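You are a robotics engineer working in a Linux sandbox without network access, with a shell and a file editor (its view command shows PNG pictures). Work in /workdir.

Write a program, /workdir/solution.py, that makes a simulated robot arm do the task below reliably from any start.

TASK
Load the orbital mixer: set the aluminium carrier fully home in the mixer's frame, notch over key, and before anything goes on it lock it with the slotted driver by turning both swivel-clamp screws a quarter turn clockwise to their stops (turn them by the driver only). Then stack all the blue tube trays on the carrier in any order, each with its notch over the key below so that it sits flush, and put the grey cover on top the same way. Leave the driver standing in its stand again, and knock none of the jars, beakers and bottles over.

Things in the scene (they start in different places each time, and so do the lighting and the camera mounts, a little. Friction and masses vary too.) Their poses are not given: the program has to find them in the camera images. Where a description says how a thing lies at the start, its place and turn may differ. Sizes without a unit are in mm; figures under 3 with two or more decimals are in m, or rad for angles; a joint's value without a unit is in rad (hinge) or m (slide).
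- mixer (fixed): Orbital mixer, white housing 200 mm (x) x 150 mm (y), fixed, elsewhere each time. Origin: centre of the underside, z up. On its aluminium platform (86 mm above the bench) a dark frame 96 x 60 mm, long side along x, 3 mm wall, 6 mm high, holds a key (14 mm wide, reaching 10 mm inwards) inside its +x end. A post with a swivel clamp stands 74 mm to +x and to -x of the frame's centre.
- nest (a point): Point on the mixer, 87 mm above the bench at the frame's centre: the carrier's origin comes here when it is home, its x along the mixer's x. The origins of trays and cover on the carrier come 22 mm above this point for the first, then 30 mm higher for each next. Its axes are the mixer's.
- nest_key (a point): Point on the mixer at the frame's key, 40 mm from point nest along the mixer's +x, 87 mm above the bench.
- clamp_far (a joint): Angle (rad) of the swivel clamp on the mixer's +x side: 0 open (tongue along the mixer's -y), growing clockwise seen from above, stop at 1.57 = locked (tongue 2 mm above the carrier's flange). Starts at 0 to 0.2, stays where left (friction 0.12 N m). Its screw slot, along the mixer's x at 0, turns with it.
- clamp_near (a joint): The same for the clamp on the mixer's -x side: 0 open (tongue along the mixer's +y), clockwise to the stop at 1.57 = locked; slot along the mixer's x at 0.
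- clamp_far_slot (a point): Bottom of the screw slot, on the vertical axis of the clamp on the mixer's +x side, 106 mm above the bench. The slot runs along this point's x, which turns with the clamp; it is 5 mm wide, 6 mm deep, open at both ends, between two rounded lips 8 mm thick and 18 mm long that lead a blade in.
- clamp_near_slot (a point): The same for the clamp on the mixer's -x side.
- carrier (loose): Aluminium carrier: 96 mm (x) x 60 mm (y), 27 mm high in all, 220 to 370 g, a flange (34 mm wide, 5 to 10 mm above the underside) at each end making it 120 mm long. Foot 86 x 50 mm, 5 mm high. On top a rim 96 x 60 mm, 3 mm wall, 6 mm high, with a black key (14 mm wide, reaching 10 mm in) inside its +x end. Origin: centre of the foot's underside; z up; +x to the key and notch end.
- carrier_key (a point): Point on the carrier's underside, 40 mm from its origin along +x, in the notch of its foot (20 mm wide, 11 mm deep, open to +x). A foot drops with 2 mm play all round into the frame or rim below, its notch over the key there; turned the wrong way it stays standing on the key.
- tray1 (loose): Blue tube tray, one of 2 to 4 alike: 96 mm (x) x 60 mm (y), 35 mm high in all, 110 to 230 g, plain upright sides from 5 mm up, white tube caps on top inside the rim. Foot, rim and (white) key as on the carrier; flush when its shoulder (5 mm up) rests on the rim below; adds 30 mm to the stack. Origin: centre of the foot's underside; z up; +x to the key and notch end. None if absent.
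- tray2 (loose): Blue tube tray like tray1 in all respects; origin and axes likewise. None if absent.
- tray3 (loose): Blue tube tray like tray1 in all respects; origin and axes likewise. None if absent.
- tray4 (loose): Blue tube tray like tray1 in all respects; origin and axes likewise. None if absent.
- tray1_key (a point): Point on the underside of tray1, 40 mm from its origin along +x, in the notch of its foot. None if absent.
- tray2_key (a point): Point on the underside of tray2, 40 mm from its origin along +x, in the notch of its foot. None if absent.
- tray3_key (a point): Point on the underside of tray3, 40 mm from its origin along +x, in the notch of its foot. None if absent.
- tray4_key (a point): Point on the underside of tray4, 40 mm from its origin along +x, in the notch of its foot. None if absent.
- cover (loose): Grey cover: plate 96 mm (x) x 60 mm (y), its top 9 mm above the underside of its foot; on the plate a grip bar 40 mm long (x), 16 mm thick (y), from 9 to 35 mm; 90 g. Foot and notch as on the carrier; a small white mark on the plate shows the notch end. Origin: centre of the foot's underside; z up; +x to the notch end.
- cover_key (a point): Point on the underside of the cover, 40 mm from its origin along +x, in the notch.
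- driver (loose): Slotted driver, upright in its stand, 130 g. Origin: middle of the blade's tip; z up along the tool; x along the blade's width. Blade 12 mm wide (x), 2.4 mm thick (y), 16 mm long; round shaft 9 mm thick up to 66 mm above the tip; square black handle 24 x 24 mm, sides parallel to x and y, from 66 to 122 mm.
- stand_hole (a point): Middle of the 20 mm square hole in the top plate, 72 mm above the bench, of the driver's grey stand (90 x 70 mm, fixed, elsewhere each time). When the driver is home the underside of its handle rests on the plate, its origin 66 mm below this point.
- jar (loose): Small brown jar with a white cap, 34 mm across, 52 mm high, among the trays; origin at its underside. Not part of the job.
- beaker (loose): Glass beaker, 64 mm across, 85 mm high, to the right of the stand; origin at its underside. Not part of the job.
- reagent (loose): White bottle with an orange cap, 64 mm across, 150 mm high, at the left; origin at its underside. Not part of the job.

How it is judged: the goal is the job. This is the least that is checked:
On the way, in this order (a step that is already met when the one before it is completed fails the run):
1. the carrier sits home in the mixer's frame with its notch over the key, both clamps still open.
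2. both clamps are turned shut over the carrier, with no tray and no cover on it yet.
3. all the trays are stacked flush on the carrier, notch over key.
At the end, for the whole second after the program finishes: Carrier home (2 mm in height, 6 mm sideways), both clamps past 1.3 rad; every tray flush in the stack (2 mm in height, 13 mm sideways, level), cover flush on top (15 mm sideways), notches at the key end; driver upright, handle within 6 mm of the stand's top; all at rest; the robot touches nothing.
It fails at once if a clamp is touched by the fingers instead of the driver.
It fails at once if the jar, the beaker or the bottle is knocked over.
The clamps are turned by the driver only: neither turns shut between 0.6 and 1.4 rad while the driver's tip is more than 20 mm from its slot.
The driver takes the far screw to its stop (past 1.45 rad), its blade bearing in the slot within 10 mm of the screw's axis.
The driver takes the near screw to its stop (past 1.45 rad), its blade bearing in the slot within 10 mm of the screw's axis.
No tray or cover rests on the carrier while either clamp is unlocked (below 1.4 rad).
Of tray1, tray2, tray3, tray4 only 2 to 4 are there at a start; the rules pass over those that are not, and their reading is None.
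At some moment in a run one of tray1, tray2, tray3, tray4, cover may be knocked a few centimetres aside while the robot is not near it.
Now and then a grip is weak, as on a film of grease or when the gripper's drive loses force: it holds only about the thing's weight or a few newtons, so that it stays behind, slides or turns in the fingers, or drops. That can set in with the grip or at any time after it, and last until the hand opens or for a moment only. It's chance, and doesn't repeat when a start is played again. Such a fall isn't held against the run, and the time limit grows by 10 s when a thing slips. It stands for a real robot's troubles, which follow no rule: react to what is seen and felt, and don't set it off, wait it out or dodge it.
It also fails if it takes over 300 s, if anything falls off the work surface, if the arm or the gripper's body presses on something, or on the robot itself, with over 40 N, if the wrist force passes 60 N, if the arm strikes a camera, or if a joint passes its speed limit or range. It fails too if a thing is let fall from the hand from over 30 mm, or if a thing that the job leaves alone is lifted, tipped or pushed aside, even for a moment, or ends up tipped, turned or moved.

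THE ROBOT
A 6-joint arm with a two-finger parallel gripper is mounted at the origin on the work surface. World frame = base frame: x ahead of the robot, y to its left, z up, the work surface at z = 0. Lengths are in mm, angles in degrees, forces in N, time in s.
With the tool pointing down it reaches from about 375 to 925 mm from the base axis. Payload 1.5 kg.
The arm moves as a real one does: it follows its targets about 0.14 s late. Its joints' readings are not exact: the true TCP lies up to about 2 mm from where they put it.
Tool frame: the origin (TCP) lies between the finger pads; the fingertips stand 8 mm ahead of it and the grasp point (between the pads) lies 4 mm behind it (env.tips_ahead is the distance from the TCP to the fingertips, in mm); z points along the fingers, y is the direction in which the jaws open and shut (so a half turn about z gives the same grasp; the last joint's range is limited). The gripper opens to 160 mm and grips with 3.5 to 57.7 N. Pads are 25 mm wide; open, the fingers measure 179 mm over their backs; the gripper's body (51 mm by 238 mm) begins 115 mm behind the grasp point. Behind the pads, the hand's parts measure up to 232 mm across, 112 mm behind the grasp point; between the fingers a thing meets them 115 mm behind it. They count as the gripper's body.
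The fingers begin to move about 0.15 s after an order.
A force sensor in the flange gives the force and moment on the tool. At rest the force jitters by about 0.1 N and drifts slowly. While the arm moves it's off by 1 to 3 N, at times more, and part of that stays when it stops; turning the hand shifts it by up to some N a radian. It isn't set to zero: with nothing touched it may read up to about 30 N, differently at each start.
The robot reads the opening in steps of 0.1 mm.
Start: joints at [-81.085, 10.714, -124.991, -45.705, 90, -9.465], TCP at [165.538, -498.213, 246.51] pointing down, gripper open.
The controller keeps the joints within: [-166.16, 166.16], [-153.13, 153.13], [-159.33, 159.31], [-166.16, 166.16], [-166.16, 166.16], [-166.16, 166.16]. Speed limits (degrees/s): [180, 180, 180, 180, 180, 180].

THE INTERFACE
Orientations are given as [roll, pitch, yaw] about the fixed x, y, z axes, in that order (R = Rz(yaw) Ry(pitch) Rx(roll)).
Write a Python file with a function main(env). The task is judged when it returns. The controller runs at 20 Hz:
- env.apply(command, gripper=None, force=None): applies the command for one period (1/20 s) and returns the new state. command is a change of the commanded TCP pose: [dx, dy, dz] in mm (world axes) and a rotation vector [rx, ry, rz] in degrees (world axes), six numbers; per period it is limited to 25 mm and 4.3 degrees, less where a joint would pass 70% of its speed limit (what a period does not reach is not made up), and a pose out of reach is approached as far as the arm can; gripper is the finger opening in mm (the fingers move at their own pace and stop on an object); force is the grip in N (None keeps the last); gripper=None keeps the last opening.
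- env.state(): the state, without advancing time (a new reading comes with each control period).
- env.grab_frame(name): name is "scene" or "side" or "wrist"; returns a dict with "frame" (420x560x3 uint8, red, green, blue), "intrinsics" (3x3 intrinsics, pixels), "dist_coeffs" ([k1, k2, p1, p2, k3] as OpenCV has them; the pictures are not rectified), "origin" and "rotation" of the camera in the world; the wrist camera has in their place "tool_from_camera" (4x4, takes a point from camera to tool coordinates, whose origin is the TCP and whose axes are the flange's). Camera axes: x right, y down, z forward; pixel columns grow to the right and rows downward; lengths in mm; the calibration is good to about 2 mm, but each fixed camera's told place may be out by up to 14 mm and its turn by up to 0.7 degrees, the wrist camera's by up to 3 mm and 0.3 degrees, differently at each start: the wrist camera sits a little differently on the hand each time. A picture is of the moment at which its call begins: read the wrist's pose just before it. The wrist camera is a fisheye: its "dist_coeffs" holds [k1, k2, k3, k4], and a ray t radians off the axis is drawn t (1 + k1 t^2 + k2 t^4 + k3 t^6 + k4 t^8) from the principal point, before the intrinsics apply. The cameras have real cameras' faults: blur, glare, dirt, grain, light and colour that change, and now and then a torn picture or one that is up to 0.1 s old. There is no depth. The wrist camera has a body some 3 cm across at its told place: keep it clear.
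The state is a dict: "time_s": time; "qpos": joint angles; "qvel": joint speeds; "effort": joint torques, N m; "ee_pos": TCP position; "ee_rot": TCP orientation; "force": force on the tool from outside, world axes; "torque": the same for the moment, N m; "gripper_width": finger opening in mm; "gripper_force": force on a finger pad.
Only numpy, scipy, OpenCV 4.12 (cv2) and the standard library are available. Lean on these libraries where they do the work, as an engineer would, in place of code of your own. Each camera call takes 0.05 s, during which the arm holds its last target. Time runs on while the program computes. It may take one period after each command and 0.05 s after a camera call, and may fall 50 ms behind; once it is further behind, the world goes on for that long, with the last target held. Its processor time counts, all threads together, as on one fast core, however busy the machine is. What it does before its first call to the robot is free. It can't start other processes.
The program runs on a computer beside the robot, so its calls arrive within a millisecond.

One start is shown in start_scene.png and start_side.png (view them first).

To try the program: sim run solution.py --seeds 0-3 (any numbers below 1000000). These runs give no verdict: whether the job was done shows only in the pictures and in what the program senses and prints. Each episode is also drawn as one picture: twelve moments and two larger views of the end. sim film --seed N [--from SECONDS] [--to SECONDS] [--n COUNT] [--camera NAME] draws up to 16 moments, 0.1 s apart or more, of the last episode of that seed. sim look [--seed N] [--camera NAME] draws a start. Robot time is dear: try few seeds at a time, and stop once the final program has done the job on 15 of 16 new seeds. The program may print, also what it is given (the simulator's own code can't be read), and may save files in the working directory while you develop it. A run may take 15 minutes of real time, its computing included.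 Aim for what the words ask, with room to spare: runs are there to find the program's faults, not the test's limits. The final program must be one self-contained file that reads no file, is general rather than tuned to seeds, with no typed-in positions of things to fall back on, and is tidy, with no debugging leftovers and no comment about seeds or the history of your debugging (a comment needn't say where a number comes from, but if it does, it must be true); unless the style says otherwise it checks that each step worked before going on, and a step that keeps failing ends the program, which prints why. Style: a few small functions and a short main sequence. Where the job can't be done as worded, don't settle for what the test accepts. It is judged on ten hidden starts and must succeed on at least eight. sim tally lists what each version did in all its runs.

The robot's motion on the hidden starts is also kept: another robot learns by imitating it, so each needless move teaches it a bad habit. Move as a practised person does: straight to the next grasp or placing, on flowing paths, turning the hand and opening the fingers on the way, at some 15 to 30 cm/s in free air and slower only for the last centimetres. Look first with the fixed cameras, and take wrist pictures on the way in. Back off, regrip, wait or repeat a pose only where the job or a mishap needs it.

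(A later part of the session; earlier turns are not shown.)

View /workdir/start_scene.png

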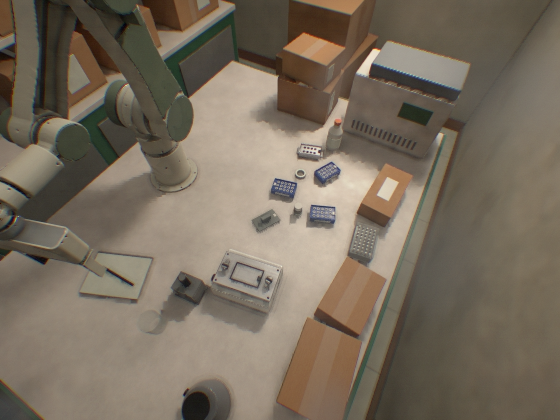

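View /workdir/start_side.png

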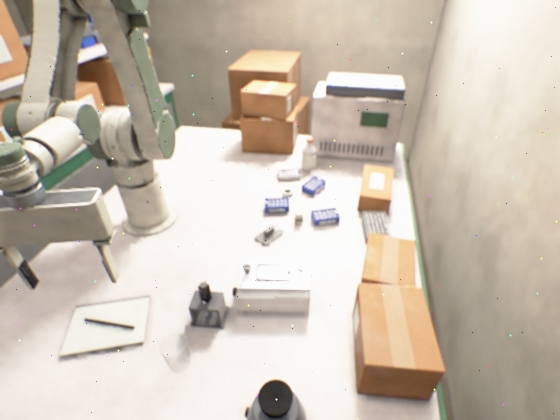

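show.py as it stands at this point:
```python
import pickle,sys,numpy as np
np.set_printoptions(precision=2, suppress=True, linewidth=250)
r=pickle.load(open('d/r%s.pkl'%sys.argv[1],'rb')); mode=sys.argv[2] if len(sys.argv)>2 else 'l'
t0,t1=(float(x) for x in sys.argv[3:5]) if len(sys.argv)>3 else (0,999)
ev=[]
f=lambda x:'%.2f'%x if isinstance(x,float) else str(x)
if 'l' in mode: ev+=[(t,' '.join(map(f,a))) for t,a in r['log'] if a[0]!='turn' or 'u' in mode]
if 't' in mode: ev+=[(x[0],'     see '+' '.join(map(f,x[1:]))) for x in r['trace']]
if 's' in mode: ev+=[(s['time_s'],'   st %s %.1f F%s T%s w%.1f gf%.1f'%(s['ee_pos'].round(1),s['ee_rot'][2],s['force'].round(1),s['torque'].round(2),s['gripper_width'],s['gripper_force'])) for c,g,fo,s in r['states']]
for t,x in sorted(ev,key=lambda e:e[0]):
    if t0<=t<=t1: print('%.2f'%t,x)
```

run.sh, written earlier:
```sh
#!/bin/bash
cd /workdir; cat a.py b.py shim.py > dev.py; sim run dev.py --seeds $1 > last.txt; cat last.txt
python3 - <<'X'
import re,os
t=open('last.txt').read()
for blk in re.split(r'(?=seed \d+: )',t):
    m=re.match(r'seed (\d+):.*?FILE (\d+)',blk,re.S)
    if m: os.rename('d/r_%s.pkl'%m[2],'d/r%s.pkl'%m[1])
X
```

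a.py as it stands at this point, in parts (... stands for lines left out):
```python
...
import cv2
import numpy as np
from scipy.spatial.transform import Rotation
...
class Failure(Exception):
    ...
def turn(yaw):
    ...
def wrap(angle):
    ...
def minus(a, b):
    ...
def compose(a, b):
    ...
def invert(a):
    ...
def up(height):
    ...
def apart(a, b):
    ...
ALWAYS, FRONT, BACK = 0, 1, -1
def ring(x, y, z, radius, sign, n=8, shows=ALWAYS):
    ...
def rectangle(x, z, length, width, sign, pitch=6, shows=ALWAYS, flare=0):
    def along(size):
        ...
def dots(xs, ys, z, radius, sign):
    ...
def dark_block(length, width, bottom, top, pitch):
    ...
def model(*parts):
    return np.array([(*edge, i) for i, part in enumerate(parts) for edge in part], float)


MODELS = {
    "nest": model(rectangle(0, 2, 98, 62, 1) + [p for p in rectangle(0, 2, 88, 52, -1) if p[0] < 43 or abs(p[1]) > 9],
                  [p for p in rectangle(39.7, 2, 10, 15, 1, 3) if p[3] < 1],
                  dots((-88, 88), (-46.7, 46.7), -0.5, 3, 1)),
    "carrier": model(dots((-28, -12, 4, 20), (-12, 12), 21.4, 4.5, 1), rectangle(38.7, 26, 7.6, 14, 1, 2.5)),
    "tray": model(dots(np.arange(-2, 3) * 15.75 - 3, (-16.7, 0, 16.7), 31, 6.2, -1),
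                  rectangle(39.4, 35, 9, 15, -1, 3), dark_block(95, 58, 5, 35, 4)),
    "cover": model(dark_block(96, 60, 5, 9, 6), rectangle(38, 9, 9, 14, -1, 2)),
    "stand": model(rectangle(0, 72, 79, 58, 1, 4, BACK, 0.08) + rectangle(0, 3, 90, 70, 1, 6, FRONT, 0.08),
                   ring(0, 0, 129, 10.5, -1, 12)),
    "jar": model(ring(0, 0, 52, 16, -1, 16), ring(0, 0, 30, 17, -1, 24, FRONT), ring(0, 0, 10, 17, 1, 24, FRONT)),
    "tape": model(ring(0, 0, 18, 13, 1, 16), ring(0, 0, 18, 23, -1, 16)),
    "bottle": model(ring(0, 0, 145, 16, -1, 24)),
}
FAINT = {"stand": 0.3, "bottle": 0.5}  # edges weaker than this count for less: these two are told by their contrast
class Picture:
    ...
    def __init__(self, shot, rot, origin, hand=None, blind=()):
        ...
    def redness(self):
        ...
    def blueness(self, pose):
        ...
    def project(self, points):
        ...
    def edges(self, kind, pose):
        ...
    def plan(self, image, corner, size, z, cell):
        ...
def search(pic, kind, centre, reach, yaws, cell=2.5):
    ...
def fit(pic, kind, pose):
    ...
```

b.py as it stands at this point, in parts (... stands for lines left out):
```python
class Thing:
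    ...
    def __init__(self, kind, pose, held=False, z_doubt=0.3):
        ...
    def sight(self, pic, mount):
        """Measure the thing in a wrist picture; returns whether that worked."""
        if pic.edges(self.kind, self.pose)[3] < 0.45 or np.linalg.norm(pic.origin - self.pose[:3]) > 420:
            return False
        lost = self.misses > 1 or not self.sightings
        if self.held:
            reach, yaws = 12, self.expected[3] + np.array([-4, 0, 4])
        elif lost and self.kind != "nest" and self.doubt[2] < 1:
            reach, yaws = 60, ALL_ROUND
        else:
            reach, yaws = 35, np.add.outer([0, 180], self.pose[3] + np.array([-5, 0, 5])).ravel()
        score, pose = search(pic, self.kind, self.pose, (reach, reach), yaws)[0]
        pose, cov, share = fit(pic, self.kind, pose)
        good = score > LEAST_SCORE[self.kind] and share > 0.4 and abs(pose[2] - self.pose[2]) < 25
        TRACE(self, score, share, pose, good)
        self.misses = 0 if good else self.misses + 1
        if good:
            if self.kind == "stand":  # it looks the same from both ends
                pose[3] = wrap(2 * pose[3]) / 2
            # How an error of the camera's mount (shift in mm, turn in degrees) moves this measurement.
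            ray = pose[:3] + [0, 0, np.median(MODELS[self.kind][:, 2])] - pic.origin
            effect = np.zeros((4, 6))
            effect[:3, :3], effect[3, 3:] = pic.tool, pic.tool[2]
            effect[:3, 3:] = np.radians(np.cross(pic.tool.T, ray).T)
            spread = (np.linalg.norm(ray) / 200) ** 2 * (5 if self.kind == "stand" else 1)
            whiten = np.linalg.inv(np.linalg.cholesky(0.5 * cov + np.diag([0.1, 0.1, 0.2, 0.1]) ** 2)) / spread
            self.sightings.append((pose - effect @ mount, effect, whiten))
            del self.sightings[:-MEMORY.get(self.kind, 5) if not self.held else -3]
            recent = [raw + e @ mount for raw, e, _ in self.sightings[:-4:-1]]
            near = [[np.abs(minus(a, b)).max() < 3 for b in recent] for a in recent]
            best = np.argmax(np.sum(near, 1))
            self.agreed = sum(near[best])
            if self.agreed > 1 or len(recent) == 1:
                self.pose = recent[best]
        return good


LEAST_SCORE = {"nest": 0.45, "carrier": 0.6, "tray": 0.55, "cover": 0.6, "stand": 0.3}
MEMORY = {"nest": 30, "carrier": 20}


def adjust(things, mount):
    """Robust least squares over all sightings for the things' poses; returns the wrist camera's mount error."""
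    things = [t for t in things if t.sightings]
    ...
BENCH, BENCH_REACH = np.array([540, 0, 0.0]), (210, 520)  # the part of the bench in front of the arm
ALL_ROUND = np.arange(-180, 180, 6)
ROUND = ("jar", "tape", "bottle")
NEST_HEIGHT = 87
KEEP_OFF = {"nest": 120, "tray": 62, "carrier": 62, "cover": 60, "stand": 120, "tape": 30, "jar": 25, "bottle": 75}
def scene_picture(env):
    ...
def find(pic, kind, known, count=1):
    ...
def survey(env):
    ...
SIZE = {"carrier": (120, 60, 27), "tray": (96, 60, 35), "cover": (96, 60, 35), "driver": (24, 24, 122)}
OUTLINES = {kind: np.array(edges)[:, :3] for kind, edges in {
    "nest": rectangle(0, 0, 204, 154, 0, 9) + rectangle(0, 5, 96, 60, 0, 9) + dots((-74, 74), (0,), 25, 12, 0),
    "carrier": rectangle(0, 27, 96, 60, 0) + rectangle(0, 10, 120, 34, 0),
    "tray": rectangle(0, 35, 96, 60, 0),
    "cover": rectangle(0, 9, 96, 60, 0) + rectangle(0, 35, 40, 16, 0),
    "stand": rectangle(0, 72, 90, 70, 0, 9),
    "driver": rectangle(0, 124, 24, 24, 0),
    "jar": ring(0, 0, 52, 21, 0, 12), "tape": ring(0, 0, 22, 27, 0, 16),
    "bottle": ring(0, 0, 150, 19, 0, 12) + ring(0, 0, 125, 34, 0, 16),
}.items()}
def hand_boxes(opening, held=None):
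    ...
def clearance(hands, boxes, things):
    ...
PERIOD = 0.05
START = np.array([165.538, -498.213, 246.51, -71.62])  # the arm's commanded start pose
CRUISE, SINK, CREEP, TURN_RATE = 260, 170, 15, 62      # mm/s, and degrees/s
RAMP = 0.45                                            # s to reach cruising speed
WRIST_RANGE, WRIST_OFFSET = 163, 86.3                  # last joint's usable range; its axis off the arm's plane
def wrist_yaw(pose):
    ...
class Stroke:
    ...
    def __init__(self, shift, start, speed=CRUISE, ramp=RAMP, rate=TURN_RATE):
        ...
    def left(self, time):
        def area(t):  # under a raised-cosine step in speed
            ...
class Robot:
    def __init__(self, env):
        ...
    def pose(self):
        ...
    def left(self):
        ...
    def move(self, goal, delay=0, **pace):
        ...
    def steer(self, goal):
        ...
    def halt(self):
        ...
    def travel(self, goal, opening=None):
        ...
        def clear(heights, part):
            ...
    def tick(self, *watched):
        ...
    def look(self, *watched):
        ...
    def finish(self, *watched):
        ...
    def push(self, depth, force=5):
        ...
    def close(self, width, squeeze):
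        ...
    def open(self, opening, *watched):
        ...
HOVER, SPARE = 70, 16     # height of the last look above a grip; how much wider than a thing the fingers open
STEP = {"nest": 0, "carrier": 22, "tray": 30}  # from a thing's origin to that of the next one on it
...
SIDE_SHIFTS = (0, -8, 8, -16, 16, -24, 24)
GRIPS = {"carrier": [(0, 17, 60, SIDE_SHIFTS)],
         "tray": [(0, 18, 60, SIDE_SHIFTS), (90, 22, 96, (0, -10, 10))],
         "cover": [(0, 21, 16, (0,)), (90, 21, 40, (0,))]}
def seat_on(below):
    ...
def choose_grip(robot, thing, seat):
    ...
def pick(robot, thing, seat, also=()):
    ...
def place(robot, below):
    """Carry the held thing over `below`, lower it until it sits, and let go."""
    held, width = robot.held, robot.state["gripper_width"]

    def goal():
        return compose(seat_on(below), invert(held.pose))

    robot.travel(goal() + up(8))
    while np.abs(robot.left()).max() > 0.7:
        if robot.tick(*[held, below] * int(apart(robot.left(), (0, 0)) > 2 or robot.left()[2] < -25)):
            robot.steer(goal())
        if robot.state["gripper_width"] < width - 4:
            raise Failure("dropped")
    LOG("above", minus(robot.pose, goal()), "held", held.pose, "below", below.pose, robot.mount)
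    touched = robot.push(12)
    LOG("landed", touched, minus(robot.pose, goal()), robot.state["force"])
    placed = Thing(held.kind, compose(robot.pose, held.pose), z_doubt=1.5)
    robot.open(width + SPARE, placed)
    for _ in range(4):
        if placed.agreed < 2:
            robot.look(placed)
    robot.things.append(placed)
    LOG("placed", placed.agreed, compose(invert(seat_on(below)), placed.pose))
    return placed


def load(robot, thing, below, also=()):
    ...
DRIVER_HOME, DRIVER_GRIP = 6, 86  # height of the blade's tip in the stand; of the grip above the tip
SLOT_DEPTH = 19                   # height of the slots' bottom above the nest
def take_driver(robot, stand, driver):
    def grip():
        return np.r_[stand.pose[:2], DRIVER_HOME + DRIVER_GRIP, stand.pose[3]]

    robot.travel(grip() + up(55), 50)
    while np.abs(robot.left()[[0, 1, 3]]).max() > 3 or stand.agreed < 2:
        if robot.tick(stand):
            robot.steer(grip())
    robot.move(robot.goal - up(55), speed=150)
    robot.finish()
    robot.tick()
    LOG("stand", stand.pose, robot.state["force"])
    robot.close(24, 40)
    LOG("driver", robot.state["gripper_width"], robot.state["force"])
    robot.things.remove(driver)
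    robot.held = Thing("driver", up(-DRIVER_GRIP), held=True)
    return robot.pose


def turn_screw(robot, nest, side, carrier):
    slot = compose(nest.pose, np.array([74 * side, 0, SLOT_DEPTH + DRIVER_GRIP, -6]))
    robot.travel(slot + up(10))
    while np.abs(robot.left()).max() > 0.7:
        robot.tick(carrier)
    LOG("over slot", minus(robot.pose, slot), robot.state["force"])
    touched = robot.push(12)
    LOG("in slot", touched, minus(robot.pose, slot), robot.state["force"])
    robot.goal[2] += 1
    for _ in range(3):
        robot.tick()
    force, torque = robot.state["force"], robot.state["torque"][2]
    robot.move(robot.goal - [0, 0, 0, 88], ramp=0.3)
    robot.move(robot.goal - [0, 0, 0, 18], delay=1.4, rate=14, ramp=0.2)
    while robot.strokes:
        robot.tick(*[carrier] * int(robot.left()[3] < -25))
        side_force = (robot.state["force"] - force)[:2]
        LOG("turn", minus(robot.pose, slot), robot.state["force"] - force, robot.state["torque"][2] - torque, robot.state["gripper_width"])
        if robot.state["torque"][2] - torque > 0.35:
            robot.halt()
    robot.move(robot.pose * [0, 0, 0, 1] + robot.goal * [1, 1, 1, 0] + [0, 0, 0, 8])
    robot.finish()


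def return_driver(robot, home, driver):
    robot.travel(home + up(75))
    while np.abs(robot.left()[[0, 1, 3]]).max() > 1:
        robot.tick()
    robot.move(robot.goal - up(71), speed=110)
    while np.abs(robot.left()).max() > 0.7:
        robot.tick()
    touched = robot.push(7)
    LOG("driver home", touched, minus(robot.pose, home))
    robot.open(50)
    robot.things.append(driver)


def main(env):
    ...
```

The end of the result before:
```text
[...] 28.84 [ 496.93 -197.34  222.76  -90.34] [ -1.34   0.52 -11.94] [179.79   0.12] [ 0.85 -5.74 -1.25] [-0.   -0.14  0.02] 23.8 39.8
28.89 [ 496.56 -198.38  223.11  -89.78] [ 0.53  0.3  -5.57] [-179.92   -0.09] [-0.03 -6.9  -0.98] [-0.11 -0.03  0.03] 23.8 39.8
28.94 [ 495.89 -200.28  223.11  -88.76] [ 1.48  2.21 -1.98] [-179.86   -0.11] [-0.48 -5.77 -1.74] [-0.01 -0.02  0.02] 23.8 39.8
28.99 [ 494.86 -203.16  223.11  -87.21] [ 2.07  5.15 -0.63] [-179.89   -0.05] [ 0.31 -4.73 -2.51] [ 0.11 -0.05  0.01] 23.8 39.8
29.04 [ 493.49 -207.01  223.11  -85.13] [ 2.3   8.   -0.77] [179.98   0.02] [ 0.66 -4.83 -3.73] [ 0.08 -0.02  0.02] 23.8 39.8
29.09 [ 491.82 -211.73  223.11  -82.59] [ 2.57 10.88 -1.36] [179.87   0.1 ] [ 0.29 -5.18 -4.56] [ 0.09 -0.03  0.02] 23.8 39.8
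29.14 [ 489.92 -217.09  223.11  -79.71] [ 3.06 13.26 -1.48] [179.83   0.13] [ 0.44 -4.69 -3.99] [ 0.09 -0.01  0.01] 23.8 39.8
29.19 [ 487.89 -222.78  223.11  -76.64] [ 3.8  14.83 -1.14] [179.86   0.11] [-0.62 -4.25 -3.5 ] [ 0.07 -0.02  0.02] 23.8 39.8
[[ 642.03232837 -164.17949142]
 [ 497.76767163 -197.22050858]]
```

```bash
cd /workdir; cat > rp.py <<'E'
exec(open('a.py').read()); exec(open('b.py').read())
import pickle,sys
np.set_printoptions(precision=2,suppress=True,linewidth=220)
def shots(seed,t0=0,t1=999):
    r=pickle.load(open('d/r%s.pkl'%seed,'rb'))
    for n,s,f in r['shots']:
        if n=='wrist' and t0<=s['time_s']<=t1:
            im=np.zeros((420,560,3),np.uint8); im[90:290,130:430]=f['crop']; yield s,dict(f,frame=im)
def picture(s,f,mount,held):
    angles, place = ((180, 0, 0), np.zeros(3)) if held else (s["ee_rot"], s["ee_pos"])
    tool, told = Rotation.from_euler("xyz", angles, degrees=True).as_matrix(), f["tool_from_camera"]
    rot = tool @ Rotation.from_rotvec(mount[3:], degrees=True).as_matrix() @ told[:3, :3]
    p=Picture(f, rot, place + tool @ (told[:3, 3] + mount[:3]), np.r_[place, angles[2]],list(np.array(hand_boxes(s["gripper_width"])) + [[-2, -1, 0], [2, 1, 0]])); p.tool=tool
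    return p
E
cat > t5.py <<'E'
exec(open('rp.py').read())
mount=np.array([-0.36,1.39,0.04,-0.12,0.12,0.61]); acc=[]
for s,f in shots(1,15,27):
    p=picture(s,f,mount,True); row=[]
    for z,x0 in((122-86,-12),(66-86,12)):
        xs=np.arange(-6,6.1,.25)+x0; P=np.array([[[x,y,z] for x in xs] for y in(-4,-2,0,2,4)],float)
        pr=cv2.remap(p.grey,p.project(P).astype(np.float32),None,cv2.INTER_CUBIC).mean(0); g=np.maximum((pr[4:]-pr[:-4])*np.sign(x0),1e-3)
        row+=[g**4@xs[2:-2]/np.sum(g**4),g.max()]
    print('%.2f'%s['time_s'],np.array(row)); acc.append(p.rgb)
p.rgb=np.median(acc,0).astype(np.float32)
o=[p.plan(p.rgb,np.array([-32,-32]),(512,512),z,.125)[...,::-1] for z in(36,-20,-80)]
o=[np.clip(255*(x/x.max())**.6,0,255).astype(np.uint8) for x in o]
for im in o:
    for x in range(-24,25,12):
        for y in range(-24,25,12): cv2.circle(im,(256+8*x,256+8*y),2,(0,0,255),-1)
cv2.imwrite('v.png',np.hstack(o))
E
python3 t5.py
```

View /workdir/v.png

```text
15.04 [-13.08   1.56   9.53   0.23]
15.24 [-13.09   1.49   9.52   0.21]
15.44 [-13.19   1.34  14.98   0.5 ]
15.64 [-13.24   1.36   7.85   0.24]
15.84 [-13.5    1.21   7.68   0.58]
16.04 [-13.6    1.1    8.07   0.61]
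16.24 [-13.81   0.87   7.72   0.54]
16.44 [-13.96   0.76   7.91   0.49]
16.64 [-12.9    0.28   7.81   0.55]
16.84 [-12.88   0.54   7.71   0.44]
18.09 [-12.76   0.49   7.63   0.54]
18.29 [-12.72   0.4    7.78   0.5 ]
18.49 [-12.98   0.28   7.8    0.51]
18.69 [-13.3    1.16   7.76   0.48]
18.89 [-13.29   1.16   7.77   0.45]
19.09 [-13.58   1.11   7.78   0.46]
19.29 [-13.59   1.17   7.84   0.41]
19.49 [-13.69   1.     7.43   0.45]
21.64 [-13.7    0.99   7.61   0.37]
21.84 [-13.61   1.     7.7    0.46]
22.04 [-13.74   0.96   7.72   0.53]
22.24 [-13.74   0.94   7.76   0.49]
22.44 [-13.82   0.92   7.71   0.53]
22.64 [-13.74   0.32   8.56   0.6 ]
22.84 [-16.43   0.23  12.23   0.61]
23.04 [-13.76   1.04   9.27   0.5 ]
23.24 [-13.82   0.96   7.62   0.65]
23.44 [-13.81   0.75   7.94   0.5 ]
23.64 [-13.91   0.8    7.72   0.61]
23.84 [-13.93   0.79   7.62   0.59]
25.09 [-13.83   0.84   7.43   0.57]
25.29 [-13.98   0.78   7.52   0.55]
25.49 [-13.92   0.73   7.73   0.5 ]
25.69 [-13.81   0.77   7.8    0.39]
25.89 [-13.67   0.9    7.7    0.5 ]
26.09 [-13.34   1.04   8.02   0.47]
26.29 [-13.18   1.08   9.18   0.51]
26.49 [-12.04   0.25  10.24   0.39]
```

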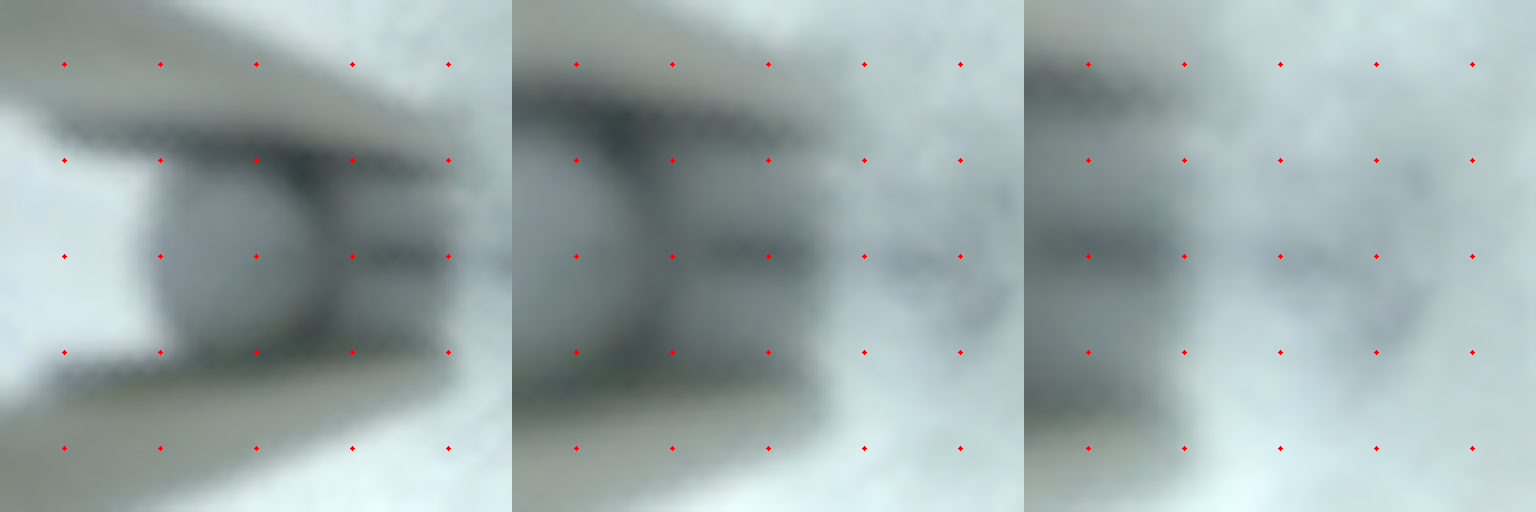

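```bash
cd /workdir; python3 - <<'E'
s=open('a.py').read()
s=s.replace('''    "jar": model(''','''    "driver": model([p for p in ring(0, 0, 122, 11, 1, 64) if p[3] < -0.8]
                    + [p for p in rectangle(0, 66, 21.4, 14, 1, 1) if p[3] > 0],
                    [p for p in ring(0, 0, 122, 10.5, -1, 24) if p[3] > 0.4]),
    "jar": model(''')
open('a.py','w').write(s)
E
cat > t5.py <<'E'
exec(open('rp.py').read())
mount=np.array([-0.36,1.39,0.04,-0.12,0.12,0.61]); LEAST_SCORE['driver']=.4
d=Thing('driver',[0,0,-86,0],True)
def TRACE(t,*a): print(*a,end=' ')
for s,f in shots(1,15,27):
    d.sight(picture(s,f,mount,True),mount); adjust([d],mount); print(s['time_s'],d.pose)
E
python3 t5.py
```

```text
0.90112793 0.5210593948935138 [ -2.19   0.86 -85.66 -17.48] True 15.0417 [ -2.31   0.01 -86.   -16.73]
0.8915528 0.5979506505744662 [ -2.31  -0.43 -86.11  10.3 ] True 15.2417 [ -2.35   0.01 -86.   -13.69]
0.7969869 0.721825492897239 [  5.91   0.64 -73.55  -0.69] True 15.4417 [ -2.33   0.01 -86.    -5.62]
0.8228383 0.5894767238503128 [ -4.58  -0.03 -89.05  -7.84] True 15.6417 [ -2.32   0.   -86.    10.49]
0.9210239 0.7809725721875388 [ -3.94  -0.31 -87.34   2.76] True 15.8417 [ -3.64   0.   -86.01   1.79]
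0.90942806 0.8252373328407114 [ -3.94  -0.22 -87.22   1.11] True 16.0417 [ -3.75   0.   -86.01   1.88]
0.88242555 0.8027459023232342 [ -4.01  -0.56 -87.05  -5.9 ] True 16.2417 [ -3.69   0.   -86.01   1.33]
0.8991269 0.825221181793307 [ -4.02  -0.59 -86.96  -0.5 ] True 16.4417 [ -3.76   0.   -86.01  -0.66]
0.8335033 0.6943680629953598 [ -4.38  -0.26 -88.48   5.46] True 16.6417 [ -3.79   0.   -86.01  -0.42]
0.89677805 0.7850311928046877 [ -4.24  -0.09 -88.38  -1.59] True 16.8417 [ -3.78   0.   -86.01   1.63]
0.90210986 0.7361630907928121 [ -4.17  -0.42 -88.2    2.19] True 18.0917 [ -3.79   0.   -86.02   2.98]
0.90066236 0.7982996665842758 [ -3.75  -0.18 -87.07   1.4 ] True 18.2917 [ -3.72   0.   -86.02   1.51]
0.8948225 0.679386906391854 [ -2.79  -1.   -84.46   8.2 ] True 18.4917 [ -3.61   0.   -86.01   3.01]
0.914845 0.7990797216080243 [ -3.81  -0.46 -87.56   2.93] True 18.6917 [ -3.49   0.   -86.01   3.35]
0.94490457 0.8079621355457952 [ -4.01   0.14 -87.77   5.12] True 18.8917 [ -3.46   0.   -86.01   5.15]
0.94842094 0.8674223624172329 [ -4.43  -0.19 -88.2    5.17] True 19.0917 [ -3.67   0.   -86.02   5.06]
0.93815947 0.8173701118534297 [ -4.58  -0.3  -88.55   6.5 ] True 19.2917 [ -3.95   0.   -86.02   6.2 ]
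0.94017494 0.8340500731956678 [ -4.69  -0.24 -88.59   3.25] True 19.4917 [ -4.16   0.   -86.03   5.48]
0.8784046 0.7582179095245767 [ -4.52  -0.58 -88.04   3.99] True 21.6417 [ -4.19   0.   -86.02   4.91]
0.89474994 0.7749646481981599 [ -4.25  -0.41 -88.19  -2.78] True 21.8417 [ -4.06   0.   -86.02   3.03]
0.8969369 0.7959655549060304 [ -3.65  -1.17 -86.5   -0.54] True 22.0417 [ -3.71   0.   -86.01   0.38]
0.91764 0.7912492613413161 [ -4.18  -0.45 -87.48  -4.22] True 22.2417 [ -3.77   0.   -86.01  -2.09]
0.933857 0.8828311039147884 [ -4.39  -0.32 -88.09  -0.03] True 22.4417 [ -3.8    0.   -86.01  -1.06]
0.89816636 0.8461574223777378 [ -3.38   0.43 -85.57  -4.69] True 22.6417 [ -3.81   0.   -86.01  -2.25]
0.8766757 0.7659874558793792 [ -1.77   0.61 -77.1   -3.76] True 22.8417 [ -3.67   0.   -86.    -2.22]
0.9147156 0.8511445955911227 [ -2.01  -0.67 -83.92  12.44] True 23.0417 [ -3.5    0.01 -86.    -3.82]
0.95105535 0.9093808311395808 [ -4.22  -0.26 -87.31  -0.3 ] True 23.2417 [ -3.8    0.   -86.01   0.7 ]
0.9108656 0.8896835392910794 [ -4.29  -0.38 -87.42  -0.55] True 23.4417 [ -3.93   0.   -86.01   0.39]
0.91572994 0.9011847186945613 [ -3.51   0.09 -85.84  -5.38] True 23.6417 [ -3.9    0.   -86.01  -0.91]
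0.8887937 0.8043233437184734 [ -3.8   -0.18 -86.34   1.11] True 23.8417 [ -3.8    0.   -86.01  -0.27]
0.88775223 0.8852814489070137 [ -5.14  -0.09 -89.26  -5.59] True 25.0917 [ -3.87   0.   -86.01  -3.55]
0.91029406 0.8542931570838955 [ -4.52  -0.8  -87.47  -3.53] True 25.2917 [ -4.08   0.   -86.01  -2.14]
0.9161631 0.8393166131083398 [ -3.79  -0.35 -86.2   -0.47] True 25.4917 [ -4.08   0.   -86.01  -2.29]
0.8976895 0.8889586553127595 [ -4.73  -0.65 -88.54   0.71] True 25.6917 [ -4.04   0.   -86.01  -0.26]
0.92620516 0.8979572978248872 [ -4.35  -0.36 -87.84  -3.01] True 25.8917 [ -4.02   0.   -86.01  -0.21]
0.92975724 0.9053141613634192 [ -5.58  -0.32 -90.27   5.06] True 26.0917 [ -4.2    0.   -86.02   1.17]
0.933956 0.8838842846517311 [ -4.8   -0.07 -89.33   0.21] True 26.2917 [ -4.09   0.   -86.02   0.55]
0.7618984 0.6766239287804497 [ -3.52   2.23 -81.96  -6.23] True 26.4917 [ -4.15   0.   -86.02   3.62]
```

```bash
cd /workdir; python3 - <<'E'
s=open('a.py').read()
i=s.index('    "driver": model('); j=s.index('    "jar": model(')
s=s[:i]+s[j:]
open('a.py','w').write(s)
s=open('b.py').read()
s=s.replace('''LEAST_SCORE = {''','''class HeldDriver:
    """The driver in the hand, known by the outline of its handle between the fingers."""
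    kind, held, sightings = "driver", True, ()

    def __init__(self, pose):
        self.pose, self.expected = pose, pose.copy()
        self.offsets, self.slides = [pose[0]], [0, 0]

    def contrast(self, pic, shift, slide):
        """How sharp the handle's upper rear and lower front edges are, for each shift and slide of the driver."""
        total = 0
        for x, z in ((-10.7, 122), (10.7, 66)):
            points = np.broadcast_arrays(self.expected[0] + x + shift[:, None, None] + np.array([[-0.8], [0.8]]),
                                         np.arange(-4, 5, 2), self.expected[2] + z - slide[:, None, None])
            pixels = pic.project(np.stack(points, -1)).astype(np.float32).reshape(len(shift), -1, 2)
            rear, front = np.log(cv2.remap(pic.grey, pixels, None, cv2.INTER_CUBIC)).reshape(-1, 2, 5).mean(2).T
            total = total + np.sqrt(np.maximum((front - rear) * np.sign(x), 0))
        return total

    def sight(self, pic, mount):
        shifts, slides = np.arange(-4, 4.1, 0.2), np.arange(-4, 42, 1.0)
        sharp = self.contrast(pic, shifts, 0 * shifts)
        slid = self.contrast(pic, 0 * slides + self.pose[0] - self.expected[0], slides)
        self.slides.append(slides[slid.argmax()] if slid.max() > sharp.max() + 0.05 else 0)
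        if self.slides[-1] == 0:
            self.offsets.append(self.expected[0] + shifts[sharp.argmax()])
        TRACE(self, sharp.max(), slid.max(), np.array([self.offsets[-1], self.slides[-1]]), True)
        self.pose = np.array([np.median(self.offsets[-9:]), 0, self.expected[2] - np.median(self.slides[-3:]), 0])
        return True


LEAST_SCORE = {''')
s=s.replace('''    robot.held = Thing("driver", up(-DRIVER_GRIP), held=True)
''','''    robot.held = HeldDriver(np.array([compose(invert(robot.pose), stand.pose)[0], 0, -DRIVER_GRIP, 0]))
''')
i=s.index('def turn_screw'); j=s.index('def return_driver')
s=s[:i]+'''def turn_screw(robot, nest, side, carrier):
    driver = robot.held

    def hand(angle):
        return compose(compose(nest.pose, np.array([74 * side, 0, SLOT_DEPTH, -angle])), invert(driver.pose))

    robot.travel(hand(6) + up(10))
    while np.abs(robot.left()).max() > 0.7:
        if robot.tick(*[driver, carrier] * int(apart(robot.left(), (0, 0)) > 2 or robot.left()[2] < -25)):
            robot.steer(hand(6))
    LOG("over slot", driver.pose, nest.pose, robot.mount)
    touched = robot.push(14)
    LOG("in slot", touched, minus(robot.pose, hand(6)), robot.state["force"])
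    torque, force = robot.state["torque"][2], robot.state["force"]
    robot.goal[2] += 0.7
    robot.move(robot.goal + hand(98) - hand(6), ramp=0.3, rate=70)
    robot.move(robot.goal + hand(135) - hand(98), delay=1.35, rate=18, ramp=0.25)
    while robot.strokes:
        robot.tick()
        LOG("turn", minus(robot.pose, hand(0)), robot.state["force"] - force, robot.state["torque"][2] - torque, robot.state["gripper_width"])
        if robot.state["torque"][2] - torque > 0.25:
            robot.halt()
    LOG("stop", minus(robot.pose, hand(0)), robot.state["force"] - force, robot.state["torque"][2] - torque, robot.state["gripper_width"])
    robot.move(np.r_[robot.goal[:3], robot.pose[3] + 15])
    robot.finish()
    robot.archive.remove(carrier)
    carrier.sightings.clear()


'''+s[j:]
s=s.replace('''        robot.tick()
    robot.move(robot.goal - up(71)''','''        robot.tick(robot.held)
    robot.move(robot.goal - up(71)''')
s=s.replace('''    placed = Thing(held.kind, compose(robot.pose, held.pose), z_doubt=1.5)''','''    placed = Thing(held.kind, compose(robot.pose, held.pose))
    placed.expected[2], placed.lost = seat_on(below)[2], False''')
s=s.replace("lost = self.misses > 1 or not self.sightings","lost = self.misses > 1 or not self.sightings").replace('lost and self.kind != "nest" and self.doubt[2] < 1','lost and self.pose[2] < 50')
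s=s.replace("        if robot.state[\"gripper_width\"] < width - 4:\n            raise Failure(\"dropped\")\n","        if robot.state[\"gripper_width\"] < width - 4:\n            robot.halt(); [robot.tick(held) for _ in range(30)]; robot.env.grab_frame('scene')\n            raise Failure(\"dropped\")\n")
open('b.py','w').write(s)
E
./run.sh 1-4; for s in 1 2 3 4; do echo == $s; python3 show.py $s l | grep -v "^0.00"; done; python3 show.py 1 u 0 1; python3 show.py 1 lu 17 26 | awk 'NR%2' 
```

```text
seed 1: stopped at 58.63 s: the arm or the gripper's body pressed on something with over 40 N (gripper body/arm wrist3 on analyser_c0) (58.63 s, 2.39 s of it while the program computed)
  peaks (forces smoothed over 0.04 s; joint_speed as a share of its limit): {'wrist_N': 42.84, 'joint_speed': 0.52}
seed 2: stopped at 34.75 s: the force at the wrist passed 60 N (34.75 s, 2.56 s of it while the program computed)
  peaks (forces smoothed over 0.04 s; joint_speed as a share of its limit): {'wrist_N': 60.72, 'joint_speed': 0.44}
seed 3: ran (68.31 s, 2.76 s of it while the program computed)
  peaks (forces smoothed over 0.04 s; joint_speed as a share of its limit): {'wrist_N': 11.65, 'joint_speed': 0.53}
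  printed:
    Traceback (most recent call last):
      File "/workdir/dev.py", line 740, in main
        try: _main(_Env(env))
             ~~~~~^^^^^^^^^^^
      File "/workdir/dev.py", line 717, in main
        top = load(robot, thing, top)
      File "/workdir/dev.py", line 628, in load
        return place(robot, below)
      File "/workdir/dev.py", line 610, in place
        raise Failure("dropped")
    program.Failure: dropped
    
    END 66.9583 FILE 1799222523751695264
seed 4: ran (54.16 s, 2.56 s of it while the program computed)
  peaks (forces smoothed over 0.04 s; joint_speed as a share of its limit): {'wrist_N': 29.4, 'joint_speed': 0.64}
  printed:
    Traceback (most recent call last):
      File "/workdir/dev.py", line 740, in main
        try: _main(_Env(env))
             ~~~~~^^^^^^^^^^^
      File "/workdir/dev.py", line 717, in main
        top = load(robot, thing, top)
      File "/workdir/dev.py", line 627, in load
        raise Failure("no grip")
    program.Failure: no grip
    
    END 52.8083 FILE 1799222496277438482
seed 1 drawn, picture: /workdir/pics/film_35_1.png
seed 2 drawn, picture: /workdir/pics/film_35_2.png
seed 3 drawn, picture: /workdir/pics/film_35_3.png
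seed 4 drawn, picture: /workdir/pics/film_35_4.png
4 run
== 1
4.29 grip carrier [427.5 375.    0.  -30. ] (np.float64(174.48597742769022), array([ 0.,  0., 17.,  0.]), 60, np.float64(8.0))
7.79 at grip [-0.52 -0.09  0.63  0.01] [425.51 372.98  -0.06 -30.24] [ 2.45 -0.07 -0.67 -0.06  0.16  0.46]
11.34 above [-0.71  0.83 12.07  0.04] held [ -0.26   0.03 -18.18  -0.18] below [ 572.65 -179.83   87.22   13.09] [ 2.94  1.76 -0.89  0.05  0.03  0.53]
11.89 landed True [ 1.71 -0.36  3.73  0.02] [0.71 1.45 5.33]
12.14 placed 2 [ 1.18 -1.06  1.84 -0.19]
14.59 stand [ 438.27 -361.7     0.     -1.72] [ 2.34  0.01 -2.49]
14.99 driver 23.79 [ 2.42 -0.1  -2.28]
16.84 over slot [-3.75 -3.38 20.77 -0.14] [ 3.45  0.31 -2.88]
17.89 in slot True [ 1.21 -0.49 -0.14  0.  ] [1.09 1.08 3.3 ]
23.84 over slot [ 1.82  0.46 19.16 -0.54] [ 2.25 -0.04 -2.59]
24.84 in slot True [ 1.06 -0.61 -0.22  0.  ] [0.99 0.95 3.2 ]
32.09 driver home True [ 1.17 -1.25  0.16  0.01]
32.39 grip tray [ 460.  -25.    0. -138.] (np.float64(295.4882314954005), array([ 0.,  0., 18.,  0.]), 60, np.float64(23.86581656684723))
36.19 at grip [ 1.16 -0.43  1.21 -0.01] [ 452.19  -24.41    0.18 -136.64] [ 0.49  1.62 -0.62 -0.07 -0.07  0.64]
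39.74 above [-4.94  3.34 13.44 -0.68] held [  1.    -0.01 -18.63  -0.17] below [ 570.66 -181.81   86.2    12.85] [ 0.13  1.97 -0.29  0.01  0.12  0.6 ]
40.59 landed True [ 1.45 -0.68  1.12  0.01] [0.43 1.1  3.99]
40.84 placed 2 [ 1.81 -1.44  1.3  -0.27]
40.84 grip tray [420. 200.   0. -72.] (np.float64(178.4079004517265), array([ 0.,  0., 18.,  0.]), 60, np.float64(63.639738476827546))
44.39 at grip [-0.5  -0.77  0.35  0.06] [414.11 200.38  -0.06 -70.91] [ 0.19  2.02 -0.36  0.02  0.1   0.61]
47.09 above [-3.58  4.94 13.98 -0.71] held [ -0.08   0.03 -18.33  -0.05] below [ 573.29 -182.45  110.92   12.71] [0.19 2.05 0.06 0.   0.1  0.63]
47.94 landed True [ 1.01 -0.17 -1.9  -0.02] [-0.38  1.38  6.1 ]
48.19 placed 2 [ 1.42 -0.96 -1.73 -0.27]
48.19 grip tray [587.5 337.5   0.    6. ] (np.float64(21.92164879012996), array([ 0.,  0., 18.,  0.]), 60, np.float64(26.284983817615114))
51.84 at grip [-0.33 -0.32  0.29 -0.1 ] [583.96 334.71   0.04   7.96] [ 0.16  2.03  0.11 -0.    0.11  0.64]
54.99 above [ 0.15  2.44 14.5  -0.04] held [ -0.26  -0.01 -18.42  -0.02] below [ 569.44 -173.97  139.58   13.17] [ 0.13  2.    0.24 -0.01  0.12  0.63]
55.79 landed True [ 0.94 -0.02 -0.56 -0.03] [0.14 0.91 3.5 ]
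56.04 placed 2 [ 1.35 -0.86 -0.6  -0.06]
56.04 grip cover [580. 210.   0.  90.] (np.float64(162.8720783922325), array([ 0.,  0., 21.,  0.]), 16, np.float64(37.5))
59.04 at grip [-0.3  -0.28  0.5  -0.09] [573.51 210.94  -0.01  92.64] [ 0.09  2.    0.22 -0.01  0.13  0.64]
61.69 above [-1.06  2.92 14.64  0.44] held [ -0.39   0.01 -21.51  -0.42] below [ 570.87 -174.48  168.65   13.09] [ 0.14  1.94  0.33 -0.03  0.11  0.65]
62.49 landed True [ 0.68 -0.13  0.09 -0.05] [-0.15  1.46  3.92]
62.74 placed 2 [ 2.23 -0.6   2.53 -0.35]
== 2
== 3
4.17 grip carrier [472.5 382.5   0.   12. ] (np.float64(124.9283891160525), array([-24.,   0.,  17.,   0.]), 60, np.float64(9.561908828588365))
7.92 at grip [ 0.04 -0.68  0.61 -0.05] [471.86 387.44   0.08   9.6 ] [-0.7  -0.86 -0.12 -0.25  0.12  0.65]
11.68 above [ 0.36  1.05 15.92  0.08] held [ 23.49   0.   -17.58  -0.41] below [ 553.15 -233.45   86.81    2.46] [-1.44 -0.97  0.36 -0.18  0.21  0.62]
12.47 landed True [ 1.32 -0.55  0.43  0.03] [-0.88  0.64  5.81]
12.72 placed 2 [ 1.6  -0.82  0.16  0.15]
24.81 stand [ 463.36 -408.26   -0.     82.09] [ 0.37 -1.34 -0.06]
25.41 driver 0.49 [ 0.45 -1.02  0.23]
27.61 over slot [ -3.06   0.   -86.     0.  ] [ 552.35 -233.02   86.69    2.42] [-1.67 -0.81  0.71 -0.09  0.08  0.63]
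28.91 in slot False [ 0.07 -0.04 -3.86  0.  ] [1.35 0.39 0.33]
32.61 stop [  -4.88   -1.52   -3.64 -134.5 ] [ 1.86 -2.16 -0.33] 0.03 0.49
35.96 over slot [ -3.26   0.   -86.     0.  ] [ 552.56 -233.51   86.8     2.43] [-1.74 -0.98  0.54 -0.2   0.16  0.64]
37.26 in slot False [ 0.07 -0.08 -4.03 -0.  ] [1.53 0.42 0.62]
40.96 stop [  -5.48   -2.46   -3.68 -134.56] [ 1.72 -1.46 -0.28] 0.02 0.49
47.36 driver home False [ 0.02 -0.11 -2.89 -0.  ]
47.81 grip tray [627.5  -5.    0.  -84. ] (np.float64(254.04664162583364), array([ 0.,  0., 18.,  0.]), 60, np.float64(28.413173553791964))
51.86 at grip [-0.43  0.33  0.51  0.03] [626.61  -5.64   0.12 -85.57] [-0.92 -0.88  0.45 -0.14  0.17  0.61]
54.41 above [ 0.31  0.14 16.72 -0.61] held [ -0.47   0.06 -18.52  -0.19] below [ 554.34 -235.03   86.92    3.06] [-1.16 -0.67  0.88 -0.14  0.05  0.67]
55.21 landed True [ 1.29 -0.44  0.35  0.03] [-0.85  1.28  7.39]
55.46 placed 2 [ 1.62 -0.65  0.09 -0.17]
55.46 grip tray [495.    7.5   0.   -6. ] (np.float64(20.14875198569661), array([ 0.,  0., 18.,  0.]), 60, np.float64(44.83141658708371))
58.06 at grip [-0.22  0.49  0.59  0.02] [492.37   8.64   0.18  -5.38] [-1.43 -0.74  1.09 -0.17  0.09  0.66]
60.16 above [-2.48  2.85 14.17 -0.09] held [ -0.66   0.08 -18.31  -0.12] below [ 555.87 -235.85  109.05    2.4 ] [-1.84 -0.65  1.32 -0.15  0.14  0.65]
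60.91 landed True [ 0.31 -0.05  0.15  0.02] [-0.79  0.73  5.36]
61.16 placed 2 [ 0.94 -0.62  0.03  0.14]
61.16 grip tray [ 487.5  137.5    0.  -180. ] (np.float64(304.19933695190144), array([  0.,   0.,  18., 180.]), 60, np.float64(15.908116907963233))
64.16 at grip [-0.56  0.18  0.61  0.04] [ 485.15  139.49    0.07 -178.5 ] [-1.86 -0.7   1.39 -0.17  0.15  0.65]
== 4
4.26 grip carrier [457.5 387.5   0.  -36. ] (np.float64(443.411010809995), array([-24.,   0.,  17.,   0.]), 60, np.float64(4.065715261626238))
6.96 grip carrier [474.19 376.42   0.   -34.7 ] (np.float64(332.42012174927044), array([24.,  0., 17.,  0.]), 60, np.float64(5.231280569953427))
8.41 at grip [-0.89 -0.06  0.16  0.03] [474.22 375.96   0.05 -34.49] [ 0.34 -1.39 -3.33 -0.03  0.24  0.61]
12.31 above [-0.79  1.69 13.09  0.06] held [-24.99   0.   -17.8    0.5 ] below [ 579.01 -291.04   87.01  -11.82] [-0.17 -0.05 -3.12  0.05  0.27  0.78]
13.11 landed True [ 1.1  -0.57 -0.3   0.02] [-4.6  -1.12  1.79]
13.36 placed 1 [-22.11  -0.14  -0.04 179.08]
16.01 stand [ 394.56 -439.81    0.     -7.45] [-3.33 -2.08 -2.19]
16.41 driver 23.79 [-3.41 -1.88 -2.02]
18.31 over slot [ -0.1   0.  -86.    0. ] [ 578.07 -290.92   86.97  -11.89] [-0.28 -0.06 -3.02  0.02  0.11  0.84]
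19.31 in slot True [ 1.48 -0.93  0.16  0.  ] [-4.91 -1.34  4.67]
22.06 stop [  -2.42   -1.25    0.11 -118.45] [-12.53   7.51   5.54] 0.26 23.79
25.16 over slot [ -0.1   0.  -86.    0. ] [ 576.41 -290.58   87.04  -11.91] [-1.6  -0.31 -3.01 -0.07  0.04  0.86]
26.01 in slot True [ 0.2  -0.12  0.1   0.  ] [-5.26 -0.51  2.71]
28.71 stop [  -1.14    0.26    0.07 -117.53] [-6.84  6.59  3.66] 0.27 23.79
33.41 driver home True [ 0.85 -1.17 -0.03  0.01]
33.71 grip tray [625.  -37.5   0.  -12. ] (np.float64(12.998154880971855), array([ 0.,  0., 18.,  0.]), 60, np.float64(61.32300639089192))
37.26 at grip [-0.53  0.13  0.3  -0.  ] [637.88 -42.22   0.16 -10.39] [-0.61 -0.3  -2.77 -0.03  0.22  0.79]
45.11 above [-698.21 -115.41   16.44   66.59] held [ -2.29   0.06 -18.67   0.09] below [ 577.86 -291.43   87.02  707.91] [-2.24 -0.39 -2.64 -0.08  0.14  0.84]
46.31 landed False [-705.5  -111.54    3.77   64.91] [-1.78  1.   -1.98]
46.56 placed 0 [ -665.23  -258.94     3.77 -1015.09]
46.56 grip tray [450. 145.   0.  24.] (np.float64(382.0247879691052), array([-16.,   0.,  18., 180.]), 60, np.float64(40.816353006238984))
17.89 in slot True [ 1.21 -0.49 -0.14  0.  ] [1.09 1.08 3.3 ]
18.19 turn [-0.35  0.14 -0.08 -0.15] [-0.11 -0.44 -0.73] -0.01 23.79
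18.29 turn [-0.52  0.08 -0.07 -1.57] [-0.06 -0.7  -2.12] 0.01 23.79
18.44 turn [-0.69 -0.49 -0.05 -7.57] [ 0.04 -1.88 -2.01] 0.01 23.79
18.59 turn [ -0.93  -1.33  -0.04 -16.42] [ 0.28 -3.65 -3.87] 0.02 23.79
18.69 turn [ -1.06  -1.61  -0.04 -22.21] [ 0.68 -5.58 -2.86] 0.13 23.79
18.84 turn [ -1.18  -1.85  -0.04 -31.35] [-0.55 -5.23 -2.45] 0.13 23.79
18.99 turn [ -1.31  -2.04  -0.05 -40.99] [-1.69 -6.06 -2.21] 0.13 23.79
19.09 turn [ -1.41  -2.13  -0.06 -46.96] [-2.21 -7.08 -1.48] 0.14 23.79
19.24 turn [ -1.59  -2.25  -0.07 -56.15] [-2.5  -7.37 -0.2 ] 0.14 23.79
19.39 turn [ -1.78  -2.34  -0.08 -65.79] [-4.42 -8.7   0.57] 0.13 23.79
19.49 turn [ -1.91  -2.37  -0.09 -71.76] [-6.29 -7.93  1.89] 0.13 23.79
19.64 turn [ -2.06  -2.44  -0.11 -80.7 ] [-8.44 -8.85  2.99] 0.13 23.79
19.74 turn [ -2.16  -2.44  -0.12 -85.6 ] [-8.7  -8.68  3.27] 0.13 23.79
19.84 turn [ -2.24  -2.42  -0.13 -89.02] [-8.93 -8.52  3.5 ] 0.12 23.79
19.94 turn [ -2.27  -2.41  -0.13 -91.11] [-9.62 -8.1   3.72] 0.13 23.79
20.04 turn [ -2.31  -2.4   -0.13 -92.69] [-10.44  -7.87   4.2 ] 0.13 23.79
20.14 turn [ -2.33  -2.39  -0.14 -94.14] [-10.46  -7.85   4.49] 0.12 23.79
20.24 turn [ -2.36  -2.38  -0.13 -95.55] [-10.62  -7.75   4.47] 0.13 23.79
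20.34 turn [ -2.38  -2.37  -0.14 -96.96] [-10.78  -7.82   4.56] 0.12 23.79
20.44 turn [ -2.41  -2.35  -0.14 -98.36] [-10.64  -7.38   4.41] 0.12 23.79
20.54 turn [ -2.44  -2.33  -0.15 -99.76] [-11.17  -7.63   5.63] 0.13 23.79
20.64 turn [  -2.46   -2.32   -0.15 -101.15] [-11.99  -7.79   5.48] 0.13 23.79
20.74 turn [  -2.49   -2.3    -0.15 -102.55] [-12.36  -7.95   5.85] 0.12 23.79
20.84 turn [  -2.51   -2.28   -0.15 -103.95] [-12.37  -7.94   6.07] 0.13 23.79
20.94 turn [  -2.52   -2.29   -0.16 -105.13] [-12.46  -7.78   5.43] 0.12 23.79
23.84 over slot [ 1.82  0.46 19.16 -0.54] [ 2.25 -0.04 -2.59]
25.04 turn [ 0.01 -0.02 -0.14  0.  ] [-0.91  0.32 -0.28] -0.01 23.79
25.19 turn [-0.61  0.36 -0.12 -0.59] [-0.45  0.19 -1.63] -0.01 23.79
25.29 turn [-0.66  0.35 -0.11 -3.07] [-0.52  0.26 -1.74] 0.00 23.79
25.44 turn [ -0.9   -0.18  -0.09 -10.11] [-0.91 -1.78 -2.75] 0.01 23.79
25.59 turn [ -1.19  -0.82  -0.06 -19.38] [-1.06 -2.51 -2.99] 0.04 23.79
25.69 turn [ -1.55  -1.07  -0.15 -25.29] [-2.12 -2.56 -1.22] 0.07 23.79
25.84 turn [ -2.13  -1.4   -0.22 -34.45] [-4.99 -2.14  2.88] 0.09 23.79
25.99 turn [ -2.77  -1.73  -0.3  -44.09] [-9.62 -2.74  6.19] 0.09 23.79
Traceback (most recent call last):
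  File "/workdir/show.py", line 3, in <module>
    r=pickle.load(open('d/r%s.pkl'%sys.argv[1],'rb')); mode=sys.argv[2] if len(sys.argv)>2 else 'l'
                  ~~~~^^^^^^^^^^^^^^^^^^^^^^^^^^^^^^
FileNotFoundError: [Errno 2] No such file or directory: 'd/r2.pkl'
```

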